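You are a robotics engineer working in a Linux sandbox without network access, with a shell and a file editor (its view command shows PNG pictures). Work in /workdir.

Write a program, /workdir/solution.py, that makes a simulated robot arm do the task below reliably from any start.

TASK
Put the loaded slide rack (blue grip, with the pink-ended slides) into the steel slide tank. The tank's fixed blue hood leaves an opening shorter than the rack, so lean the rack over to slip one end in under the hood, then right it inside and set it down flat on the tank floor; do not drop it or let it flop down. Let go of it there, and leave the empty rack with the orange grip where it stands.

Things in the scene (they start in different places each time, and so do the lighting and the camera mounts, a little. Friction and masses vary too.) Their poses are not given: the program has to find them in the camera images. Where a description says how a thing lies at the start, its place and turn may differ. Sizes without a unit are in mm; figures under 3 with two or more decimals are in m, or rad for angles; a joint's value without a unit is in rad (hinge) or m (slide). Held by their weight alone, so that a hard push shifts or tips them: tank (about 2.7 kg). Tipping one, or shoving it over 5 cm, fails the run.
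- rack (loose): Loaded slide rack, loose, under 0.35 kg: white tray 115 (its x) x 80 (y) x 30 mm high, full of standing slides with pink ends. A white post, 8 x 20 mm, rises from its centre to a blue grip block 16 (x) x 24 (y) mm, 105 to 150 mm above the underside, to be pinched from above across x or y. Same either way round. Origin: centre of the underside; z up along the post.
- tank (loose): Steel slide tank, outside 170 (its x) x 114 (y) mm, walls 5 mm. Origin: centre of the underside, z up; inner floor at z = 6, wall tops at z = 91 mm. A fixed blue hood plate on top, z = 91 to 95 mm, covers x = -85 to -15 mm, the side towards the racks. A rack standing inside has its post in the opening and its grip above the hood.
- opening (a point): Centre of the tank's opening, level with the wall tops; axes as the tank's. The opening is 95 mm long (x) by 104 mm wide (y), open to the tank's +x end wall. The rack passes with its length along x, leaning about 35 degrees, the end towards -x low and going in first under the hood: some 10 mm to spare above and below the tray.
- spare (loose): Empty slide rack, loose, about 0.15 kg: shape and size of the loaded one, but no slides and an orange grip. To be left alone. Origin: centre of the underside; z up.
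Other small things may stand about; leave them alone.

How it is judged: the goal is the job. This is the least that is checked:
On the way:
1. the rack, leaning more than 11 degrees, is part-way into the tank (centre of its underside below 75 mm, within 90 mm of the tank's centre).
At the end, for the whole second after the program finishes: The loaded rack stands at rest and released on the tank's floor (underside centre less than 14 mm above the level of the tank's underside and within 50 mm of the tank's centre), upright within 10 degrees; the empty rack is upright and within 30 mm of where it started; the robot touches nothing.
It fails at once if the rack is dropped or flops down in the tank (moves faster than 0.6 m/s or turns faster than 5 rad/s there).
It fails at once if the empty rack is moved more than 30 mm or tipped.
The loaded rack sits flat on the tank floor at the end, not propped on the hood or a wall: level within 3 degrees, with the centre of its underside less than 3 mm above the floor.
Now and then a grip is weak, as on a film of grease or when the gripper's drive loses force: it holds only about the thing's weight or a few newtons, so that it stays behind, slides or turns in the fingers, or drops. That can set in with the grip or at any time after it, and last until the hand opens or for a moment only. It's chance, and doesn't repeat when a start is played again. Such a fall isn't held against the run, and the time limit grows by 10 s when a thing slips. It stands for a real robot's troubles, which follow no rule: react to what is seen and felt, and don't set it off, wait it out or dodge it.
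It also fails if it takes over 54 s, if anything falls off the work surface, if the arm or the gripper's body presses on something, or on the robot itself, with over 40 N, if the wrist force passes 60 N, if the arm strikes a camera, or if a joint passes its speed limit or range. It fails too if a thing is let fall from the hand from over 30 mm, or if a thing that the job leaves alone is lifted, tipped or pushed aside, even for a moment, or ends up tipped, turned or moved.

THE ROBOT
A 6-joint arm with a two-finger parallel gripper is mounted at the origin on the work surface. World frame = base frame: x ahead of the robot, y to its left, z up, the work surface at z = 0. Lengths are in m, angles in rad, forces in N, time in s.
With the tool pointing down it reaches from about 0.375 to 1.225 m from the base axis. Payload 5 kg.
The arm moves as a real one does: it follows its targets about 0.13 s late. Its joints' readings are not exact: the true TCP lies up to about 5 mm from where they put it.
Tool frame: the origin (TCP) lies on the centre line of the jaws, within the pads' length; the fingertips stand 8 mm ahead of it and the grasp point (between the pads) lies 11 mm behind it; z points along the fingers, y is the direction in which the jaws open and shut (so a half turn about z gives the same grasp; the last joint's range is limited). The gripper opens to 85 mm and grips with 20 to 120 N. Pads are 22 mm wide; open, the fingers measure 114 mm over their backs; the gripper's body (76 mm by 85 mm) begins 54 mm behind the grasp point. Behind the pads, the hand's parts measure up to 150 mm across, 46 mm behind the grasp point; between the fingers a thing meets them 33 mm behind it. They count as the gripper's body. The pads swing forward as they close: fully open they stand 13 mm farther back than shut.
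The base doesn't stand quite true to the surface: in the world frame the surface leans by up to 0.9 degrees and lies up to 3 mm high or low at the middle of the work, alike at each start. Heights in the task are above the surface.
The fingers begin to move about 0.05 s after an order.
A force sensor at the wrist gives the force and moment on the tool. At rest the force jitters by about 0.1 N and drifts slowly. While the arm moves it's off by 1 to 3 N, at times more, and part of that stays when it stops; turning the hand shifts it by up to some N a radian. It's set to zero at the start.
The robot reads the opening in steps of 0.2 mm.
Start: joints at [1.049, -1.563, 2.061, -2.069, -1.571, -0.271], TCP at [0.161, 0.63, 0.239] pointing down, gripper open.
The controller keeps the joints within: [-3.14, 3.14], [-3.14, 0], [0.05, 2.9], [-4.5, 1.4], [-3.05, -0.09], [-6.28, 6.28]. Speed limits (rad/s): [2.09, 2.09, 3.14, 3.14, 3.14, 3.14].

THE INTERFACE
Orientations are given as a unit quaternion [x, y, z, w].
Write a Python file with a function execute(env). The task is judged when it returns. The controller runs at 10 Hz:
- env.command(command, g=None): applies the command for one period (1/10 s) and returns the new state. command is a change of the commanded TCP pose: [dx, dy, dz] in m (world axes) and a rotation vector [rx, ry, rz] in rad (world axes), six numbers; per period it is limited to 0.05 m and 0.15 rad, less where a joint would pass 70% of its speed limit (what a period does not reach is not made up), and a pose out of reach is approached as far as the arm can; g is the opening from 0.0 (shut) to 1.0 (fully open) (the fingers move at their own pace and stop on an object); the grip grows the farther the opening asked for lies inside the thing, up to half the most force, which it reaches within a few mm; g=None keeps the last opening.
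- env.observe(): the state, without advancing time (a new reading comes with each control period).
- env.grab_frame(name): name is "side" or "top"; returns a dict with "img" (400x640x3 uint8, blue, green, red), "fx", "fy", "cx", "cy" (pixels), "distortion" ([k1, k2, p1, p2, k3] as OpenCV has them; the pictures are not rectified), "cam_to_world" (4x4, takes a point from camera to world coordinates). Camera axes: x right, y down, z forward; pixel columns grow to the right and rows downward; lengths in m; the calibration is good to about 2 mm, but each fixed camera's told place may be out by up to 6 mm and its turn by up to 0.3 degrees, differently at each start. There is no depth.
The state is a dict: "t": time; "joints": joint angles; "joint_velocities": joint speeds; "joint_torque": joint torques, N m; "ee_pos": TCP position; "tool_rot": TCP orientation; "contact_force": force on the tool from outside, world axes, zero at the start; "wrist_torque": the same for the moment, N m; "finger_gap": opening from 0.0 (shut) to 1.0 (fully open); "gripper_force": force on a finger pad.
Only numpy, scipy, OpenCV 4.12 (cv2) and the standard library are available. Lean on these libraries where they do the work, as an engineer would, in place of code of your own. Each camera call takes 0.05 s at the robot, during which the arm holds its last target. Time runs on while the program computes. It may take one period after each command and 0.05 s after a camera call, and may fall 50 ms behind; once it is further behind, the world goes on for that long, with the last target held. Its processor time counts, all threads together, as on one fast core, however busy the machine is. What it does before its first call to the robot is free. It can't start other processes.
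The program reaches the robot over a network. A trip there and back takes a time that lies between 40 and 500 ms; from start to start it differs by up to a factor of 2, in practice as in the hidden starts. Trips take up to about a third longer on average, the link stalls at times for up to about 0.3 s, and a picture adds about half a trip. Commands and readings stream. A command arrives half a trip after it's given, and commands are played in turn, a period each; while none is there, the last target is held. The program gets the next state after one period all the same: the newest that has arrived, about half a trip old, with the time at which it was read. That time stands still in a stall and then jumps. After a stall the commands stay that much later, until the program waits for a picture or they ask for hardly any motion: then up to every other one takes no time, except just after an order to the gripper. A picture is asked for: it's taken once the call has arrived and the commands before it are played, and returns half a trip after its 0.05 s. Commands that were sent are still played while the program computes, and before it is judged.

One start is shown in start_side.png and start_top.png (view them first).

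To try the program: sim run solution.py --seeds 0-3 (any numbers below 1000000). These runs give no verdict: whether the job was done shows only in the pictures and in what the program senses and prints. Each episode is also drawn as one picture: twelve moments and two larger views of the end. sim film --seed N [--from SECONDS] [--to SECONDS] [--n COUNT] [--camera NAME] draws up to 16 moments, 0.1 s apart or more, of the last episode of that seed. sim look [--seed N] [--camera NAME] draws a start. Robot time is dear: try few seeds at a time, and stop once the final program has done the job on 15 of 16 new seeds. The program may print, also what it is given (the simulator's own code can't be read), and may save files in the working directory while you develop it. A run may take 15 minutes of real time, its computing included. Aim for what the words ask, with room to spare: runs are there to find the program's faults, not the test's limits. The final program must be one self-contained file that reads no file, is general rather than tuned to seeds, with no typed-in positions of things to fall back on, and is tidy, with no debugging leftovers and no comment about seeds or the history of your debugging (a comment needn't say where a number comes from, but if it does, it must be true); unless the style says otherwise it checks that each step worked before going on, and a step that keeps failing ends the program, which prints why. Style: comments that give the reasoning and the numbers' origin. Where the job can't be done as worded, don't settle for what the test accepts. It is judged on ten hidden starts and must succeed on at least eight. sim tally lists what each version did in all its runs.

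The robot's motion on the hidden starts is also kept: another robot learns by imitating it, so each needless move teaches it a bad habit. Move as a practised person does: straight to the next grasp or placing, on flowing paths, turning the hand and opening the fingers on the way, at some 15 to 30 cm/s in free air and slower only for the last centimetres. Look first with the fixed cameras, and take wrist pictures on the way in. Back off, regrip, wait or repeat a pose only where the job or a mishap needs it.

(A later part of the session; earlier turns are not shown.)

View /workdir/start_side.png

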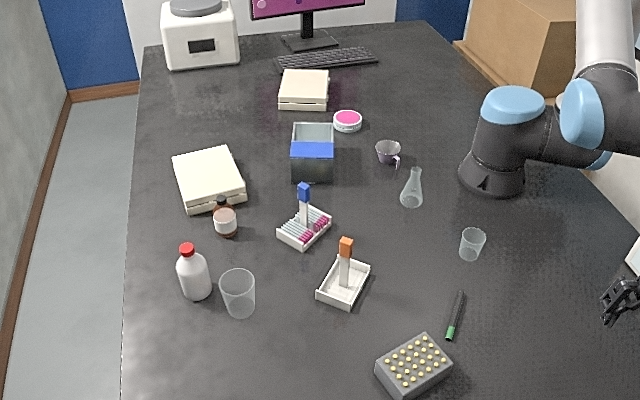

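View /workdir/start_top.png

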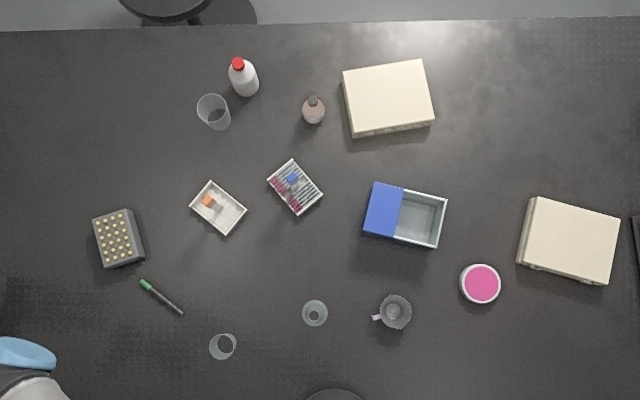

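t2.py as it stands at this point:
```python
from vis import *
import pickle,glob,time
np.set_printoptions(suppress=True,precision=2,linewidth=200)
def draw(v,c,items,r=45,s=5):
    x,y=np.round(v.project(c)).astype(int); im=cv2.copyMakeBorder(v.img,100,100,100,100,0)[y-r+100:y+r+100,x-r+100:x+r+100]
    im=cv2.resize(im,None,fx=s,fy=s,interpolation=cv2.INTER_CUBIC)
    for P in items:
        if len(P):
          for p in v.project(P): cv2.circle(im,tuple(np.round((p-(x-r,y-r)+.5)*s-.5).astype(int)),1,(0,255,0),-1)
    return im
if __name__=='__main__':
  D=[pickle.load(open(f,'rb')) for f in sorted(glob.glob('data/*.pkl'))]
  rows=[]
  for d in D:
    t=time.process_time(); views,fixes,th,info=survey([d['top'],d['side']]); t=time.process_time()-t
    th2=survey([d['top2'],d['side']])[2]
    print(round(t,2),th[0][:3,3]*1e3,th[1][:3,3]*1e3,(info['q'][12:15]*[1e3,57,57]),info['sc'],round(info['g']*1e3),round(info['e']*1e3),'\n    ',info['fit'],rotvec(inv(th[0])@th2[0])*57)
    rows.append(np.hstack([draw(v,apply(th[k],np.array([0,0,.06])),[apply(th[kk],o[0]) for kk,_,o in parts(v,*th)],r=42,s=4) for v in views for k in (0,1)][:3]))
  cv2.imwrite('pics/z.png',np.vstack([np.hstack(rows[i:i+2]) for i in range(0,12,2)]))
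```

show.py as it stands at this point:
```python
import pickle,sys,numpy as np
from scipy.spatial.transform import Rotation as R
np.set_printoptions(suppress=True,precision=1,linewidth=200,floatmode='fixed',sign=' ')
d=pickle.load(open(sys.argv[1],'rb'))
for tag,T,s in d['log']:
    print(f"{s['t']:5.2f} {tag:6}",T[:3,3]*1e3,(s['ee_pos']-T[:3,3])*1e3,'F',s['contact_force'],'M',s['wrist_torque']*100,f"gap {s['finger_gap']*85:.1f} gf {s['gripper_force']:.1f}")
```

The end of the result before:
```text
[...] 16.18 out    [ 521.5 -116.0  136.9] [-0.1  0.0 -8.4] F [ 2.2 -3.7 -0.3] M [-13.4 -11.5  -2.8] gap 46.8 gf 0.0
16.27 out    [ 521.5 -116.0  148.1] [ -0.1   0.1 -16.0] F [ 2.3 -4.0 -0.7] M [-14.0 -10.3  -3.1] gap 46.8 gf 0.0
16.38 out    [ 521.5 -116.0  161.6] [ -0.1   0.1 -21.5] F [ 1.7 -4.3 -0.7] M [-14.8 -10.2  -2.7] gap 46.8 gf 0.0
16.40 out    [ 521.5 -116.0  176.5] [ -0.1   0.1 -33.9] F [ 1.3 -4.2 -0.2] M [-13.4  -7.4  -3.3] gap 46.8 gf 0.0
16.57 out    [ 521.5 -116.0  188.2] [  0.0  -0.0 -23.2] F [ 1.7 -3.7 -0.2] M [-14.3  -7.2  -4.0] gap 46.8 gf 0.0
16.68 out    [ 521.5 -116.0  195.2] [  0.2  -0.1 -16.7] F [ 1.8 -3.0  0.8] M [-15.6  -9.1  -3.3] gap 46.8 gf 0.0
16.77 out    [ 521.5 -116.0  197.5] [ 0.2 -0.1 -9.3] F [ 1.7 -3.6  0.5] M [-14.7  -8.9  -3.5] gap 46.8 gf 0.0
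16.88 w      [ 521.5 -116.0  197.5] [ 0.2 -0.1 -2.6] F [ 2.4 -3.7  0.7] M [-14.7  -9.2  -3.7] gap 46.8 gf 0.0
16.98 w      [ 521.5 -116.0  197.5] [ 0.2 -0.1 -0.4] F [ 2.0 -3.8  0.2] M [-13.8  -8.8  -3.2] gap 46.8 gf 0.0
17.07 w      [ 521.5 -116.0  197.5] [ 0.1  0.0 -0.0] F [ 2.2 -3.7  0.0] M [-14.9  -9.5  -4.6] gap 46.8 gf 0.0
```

View /workdir/pics/film_14_0.png

```bash
cd /workdir; cat > t3.py <<'E'
from t2 import *
rows=[]
for f in ('logs/000.pkl','logs/001.pkl'):
  d=pickle.load(open(f,'rb'))
  for j in (0,1):
    row=[]
    for tag,fr,s in d['pics'][1:]:
        T=np.eye(4); T[:3,:3]=Rotation.from_quat(s['tool_rot']).as_matrix(); T[:3,3]=s['ee_pos']; R=T@inv(d['H'])
        if tag=='end': R=d['tank']@pose((.006,0,.006))
        v=View(fr[j],d['fixes'][j])
        row.append(draw(v,apply(R,np.array([0,0,.06])),[apply(R,outline(v,R,TRAY,SLIDES+POST+GRIP)[0][::3])],r=60,s=4))
    rows.append(np.hstack(row))
cv2.imwrite('pics/z.png',np.vstack(rows))
E
python3 t3.py; python3 show.py logs/001.pkl | grep -E 'close|down| w '
```

View /workdir/pics/z.png

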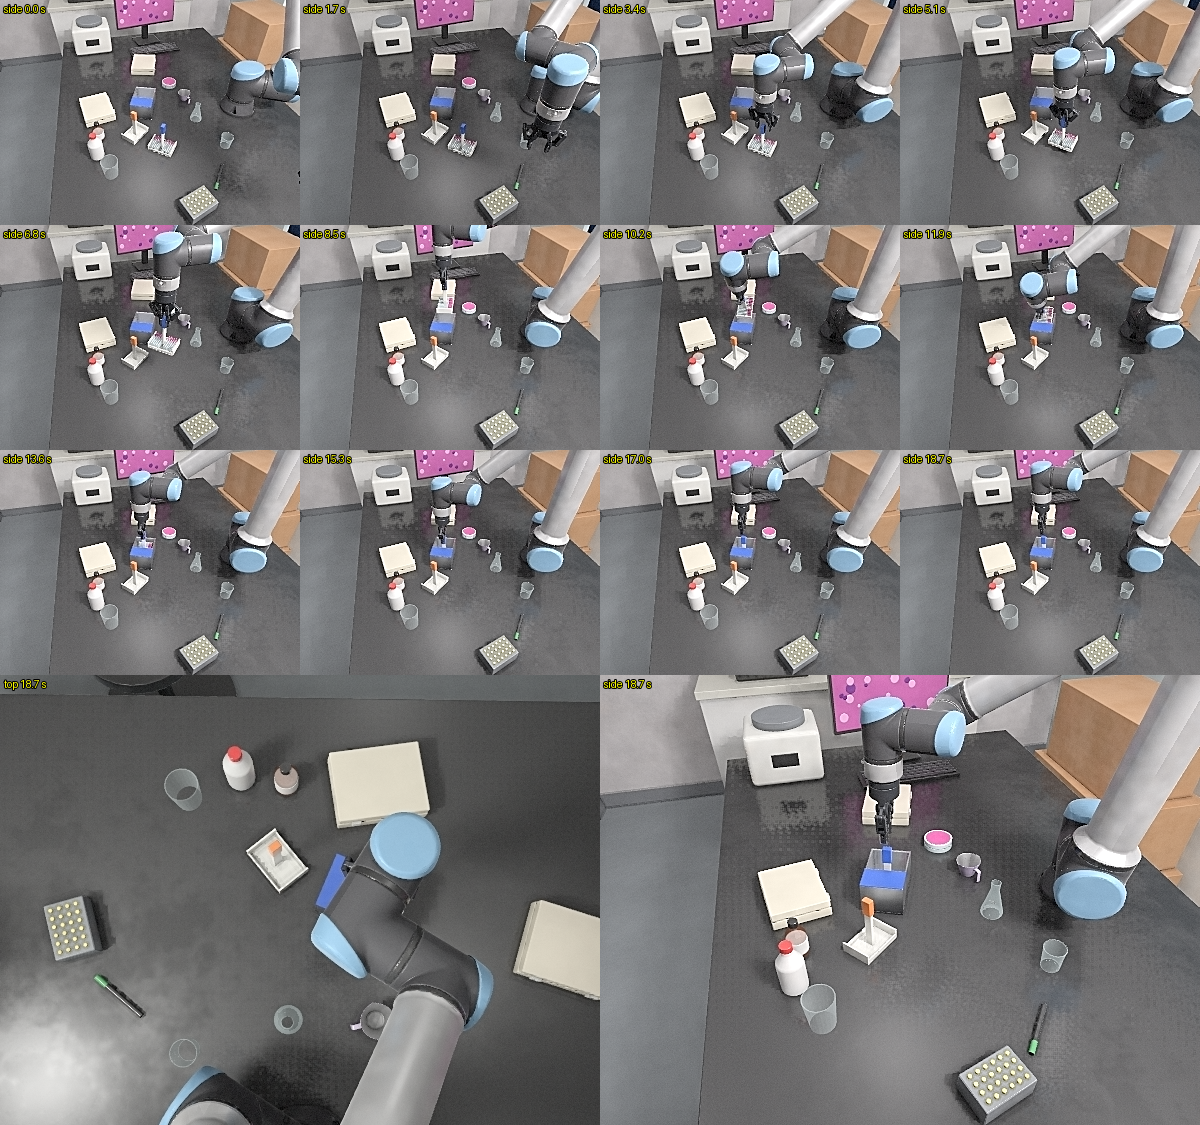

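```text
 3.61 w      [ 445.3  199.0  117.7] [-0.1 -0.0  2.5] F [ 0.3  0.3 -0.8] M [ 0.2 -7.0 -0.3] gap 46.8 gf 0.0
 3.71 close  [ 445.3  199.0  117.7] [-0.1 -0.0  0.5] F [ 0.3  0.3 -0.5] M [ 0.5 -2.0  0.4] gap 46.8 gf 0.0
 3.81 close  [ 445.3  199.0  117.7] [-0.0 -0.0  0.1] F [ 0.2  0.3 -0.3] M [ 0.5 -5.2 -1.5] gap 34.8 gf 0.0
 3.91 close  [ 445.3  199.0  117.7] [ 0.1 -0.0  0.1] F [ 2.1  0.1  0.5] M [ -2.8 -43.3   0.7] gap 19.9 gf 0.3
 4.01 close  [ 445.3  199.0  117.7] [ 0.5 -0.0  0.4] F [-0.3  0.8  5.2] M [  1.2 -25.0   0.6] gap 15.2 gf 59.1
 4.11 close  [ 445.3  199.0  117.7] [ 0.4  0.0  0.4] F [-0.2  0.7  5.4] M [  1.9 -26.9  -0.7] gap 15.2 gf 59.1
 4.21 close  [ 445.3  199.0  117.7] [ 0.4  0.0  0.4] F [-0.3  0.6  5.2] M [  2.8 -27.4  -1.3] gap 15.2 gf 59.1
 4.31 close  [ 445.3  199.0  117.7] [ 0.5  0.0  0.4] F [-0.3  0.6  5.3] M [ -0.1 -26.1   0.4] gap 15.2 gf 59.1
 4.41 close  [ 445.3  199.0  117.7] [ 0.5  0.0  0.4] F [-0.3  0.6  5.4] M [  0.4 -25.9  -1.2] gap 15.2 gf 59.1
 6.00 w      [ 445.3  199.0  292.7] [ 0.1  0.0 -3.0] F [-0.4 -0.3 -1.9] M [ 2.2 -4.0 -1.2] gap 15.2 gf 58.4
 6.11 w      [ 445.3  199.0  292.7] [-0.0  0.0 -0.6] F [ 0.1  0.4 -2.4] M [ 1.2 -5.6 -1.0] gap 15.2 gf 58.4
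 6.21 w      [ 445.3  199.0  292.7] [-0.1 -0.0 -0.3] F [ 0.2  0.2 -2.6] M [ 2.6 -5.6  0.6] gap 15.2 gf 58.4
 8.88 w      [ 499.7 -199.1  294.7] [-0.5  2.8 -0.2] F [-1.8 -1.1 -2.7] M [-10.4  -5.4   0.6] gap 15.2 gf 58.4
 8.98 w      [ 499.7 -199.1  294.7] [-0.2  0.6 -0.2] F [-1.8 -0.5 -2.7] M [-5.2 -5.3  0.8] gap 15.2 gf 58.4
 9.08 w      [ 499.7 -199.1  294.7] [-0.2  0.2 -0.3] F [-1.7 -0.3 -2.7] M [-0.8 -4.4 -0.9] gap 15.2 gf 58.4
10.46 w      [ 482.7 -156.0  236.1] [ 0.1 -0.6  1.1] F [-2.1  1.3 -2.3] M [ 177.1   59.9    0.2] gap 15.2 gf 58.5
10.56 w      [ 482.7 -156.0  236.1] [-0.2  0.1 -0.2] F [-2.2  0.9 -2.6] M [174.8  61.4  -0.3] gap 15.2 gf 58.5
10.66 w      [ 482.7 -156.0  236.1] [-0.2  0.2 -0.4] F [-2.1  1.0 -2.0] M [172.3  60.0  -0.9] gap 15.2 gf 58.5
14.33 down   [ 485.5 -168.3  133.0] [-0.2  0.2  3.4] F [-2.0 -0.4 -2.9] M [-0.6 -5.1 -0.2] gap 15.2 gf 58.4
14.44 down   [ 485.5 -168.3  132.3] [-0.2  0.2  1.5] F [-1.9 -0.1 -3.2] M [ 0.9 -5.5 -0.5] gap 15.2 gf 58.4
14.54 down   [ 485.5 -168.3  131.6] [-0.2  0.1  1.1] F [-1.7 -0.1 -2.6] M [ 0.0 -4.4  0.1] gap 15.2 gf 58.4
14.64 down   [ 485.5 -168.3  130.9] [-0.2  0.1  1.1] F [-1.7 -0.1 -2.4] M [-2.2 -3.5 -1.3] gap 15.2 gf 58.4
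14.74 down   [ 485.5 -168.3  130.2] [-0.2  0.1  1.0] F [-1.7 -0.3 -2.4] M [-0.5 -4.5 -1.1] gap 15.2 gf 58.4
14.84 down   [ 485.5 -168.3  129.5] [-0.1  0.1  1.1] F [-1.6 -0.1 -2.4] M [-0.6 -4.0  0.2] gap 15.2 gf 58.4
14.94 down   [ 485.5 -168.3  128.8] [-0.2  0.1  1.1] F [-1.9 -0.2 -2.7] M [-0.9 -4.6 -1.0] gap 15.2 gf 58.4
15.04 down   [ 485.5 -168.3  128.1] [-0.2  0.2  1.0] F [-1.6 -0.3 -2.5] M [-1.4 -4.2  1.1] gap 15.2 gf 58.4
15.14 down   [ 485.5 -168.3  127.4] [-0.1  0.1  1.1] F [-1.7 -0.4 -2.4] M [-0.6 -3.7 -1.0] gap 15.2 gf 58.4
15.24 down   [ 485.5 -168.3  126.7] [-0.1  0.1  1.1] F [-1.8 -0.1 -2.3] M [ 2.9 -0.0 -0.4] gap 15.2 gf 58.4
15.34 down   [ 485.5 -168.3  126.0] [ 0.1 -0.1  1.4] F [-3.3  0.9  7.0] M [12.3 22.4 -0.9] gap 15.2 gf 59.7
15.44 w      [ 485.5 -168.3  126.0] [ 0.5 -0.4  1.2] F [-4.8  1.7 16.1] M [27.2 56.0 -0.8] gap 15.2 gf 60.8
15.54 w      [ 485.5 -168.3  126.0] [ 0.7 -0.6  1.1] F [-5.5  2.0 19.0] M [ 42.4  72.7   1.0] gap 15.2 gf 61.3
15.64 w      [ 485.5 -168.3  126.0] [ 0.8 -0.6  1.1] F [-5.7  2.0 19.3] M [45.6 77.9 -0.5] gap 15.2 gf 61.4
15.74 w      [ 485.5 -168.3  126.0] [ 0.8 -0.6  1.1] F [-5.7  2.1 19.4] M [ 46.9  80.4   0.5] gap 15.2 gf 61.4
15.84 w      [ 485.5 -168.3  126.0] [ 0.8 -0.7  1.1] F [-5.8  2.0 19.4] M [46.2 80.4 -0.6] gap 15.2 gf 61.4
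17.34 w      [ 485.5 -168.3  196.0] [ 0.2 -0.2 -2.7] F [-1.7 -0.6 -0.4] M [-0.8 -2.5 -0.1] gap 46.8 gf 0.0
17.44 w      [ 485.5 -168.3  196.0] [ 0.1 -0.1 -0.5] F [-1.6 -0.3  0.2] M [-1.6 -1.6 -0.6] gap 46.8 gf 0.0
17.54 w      [ 485.5 -168.3  196.0] [ 0.1 -0.1 -0.0] F [-1.6 -0.1  0.0] M [-0.2 -1.7 -0.4] gap 46.8 gf 0.0
```

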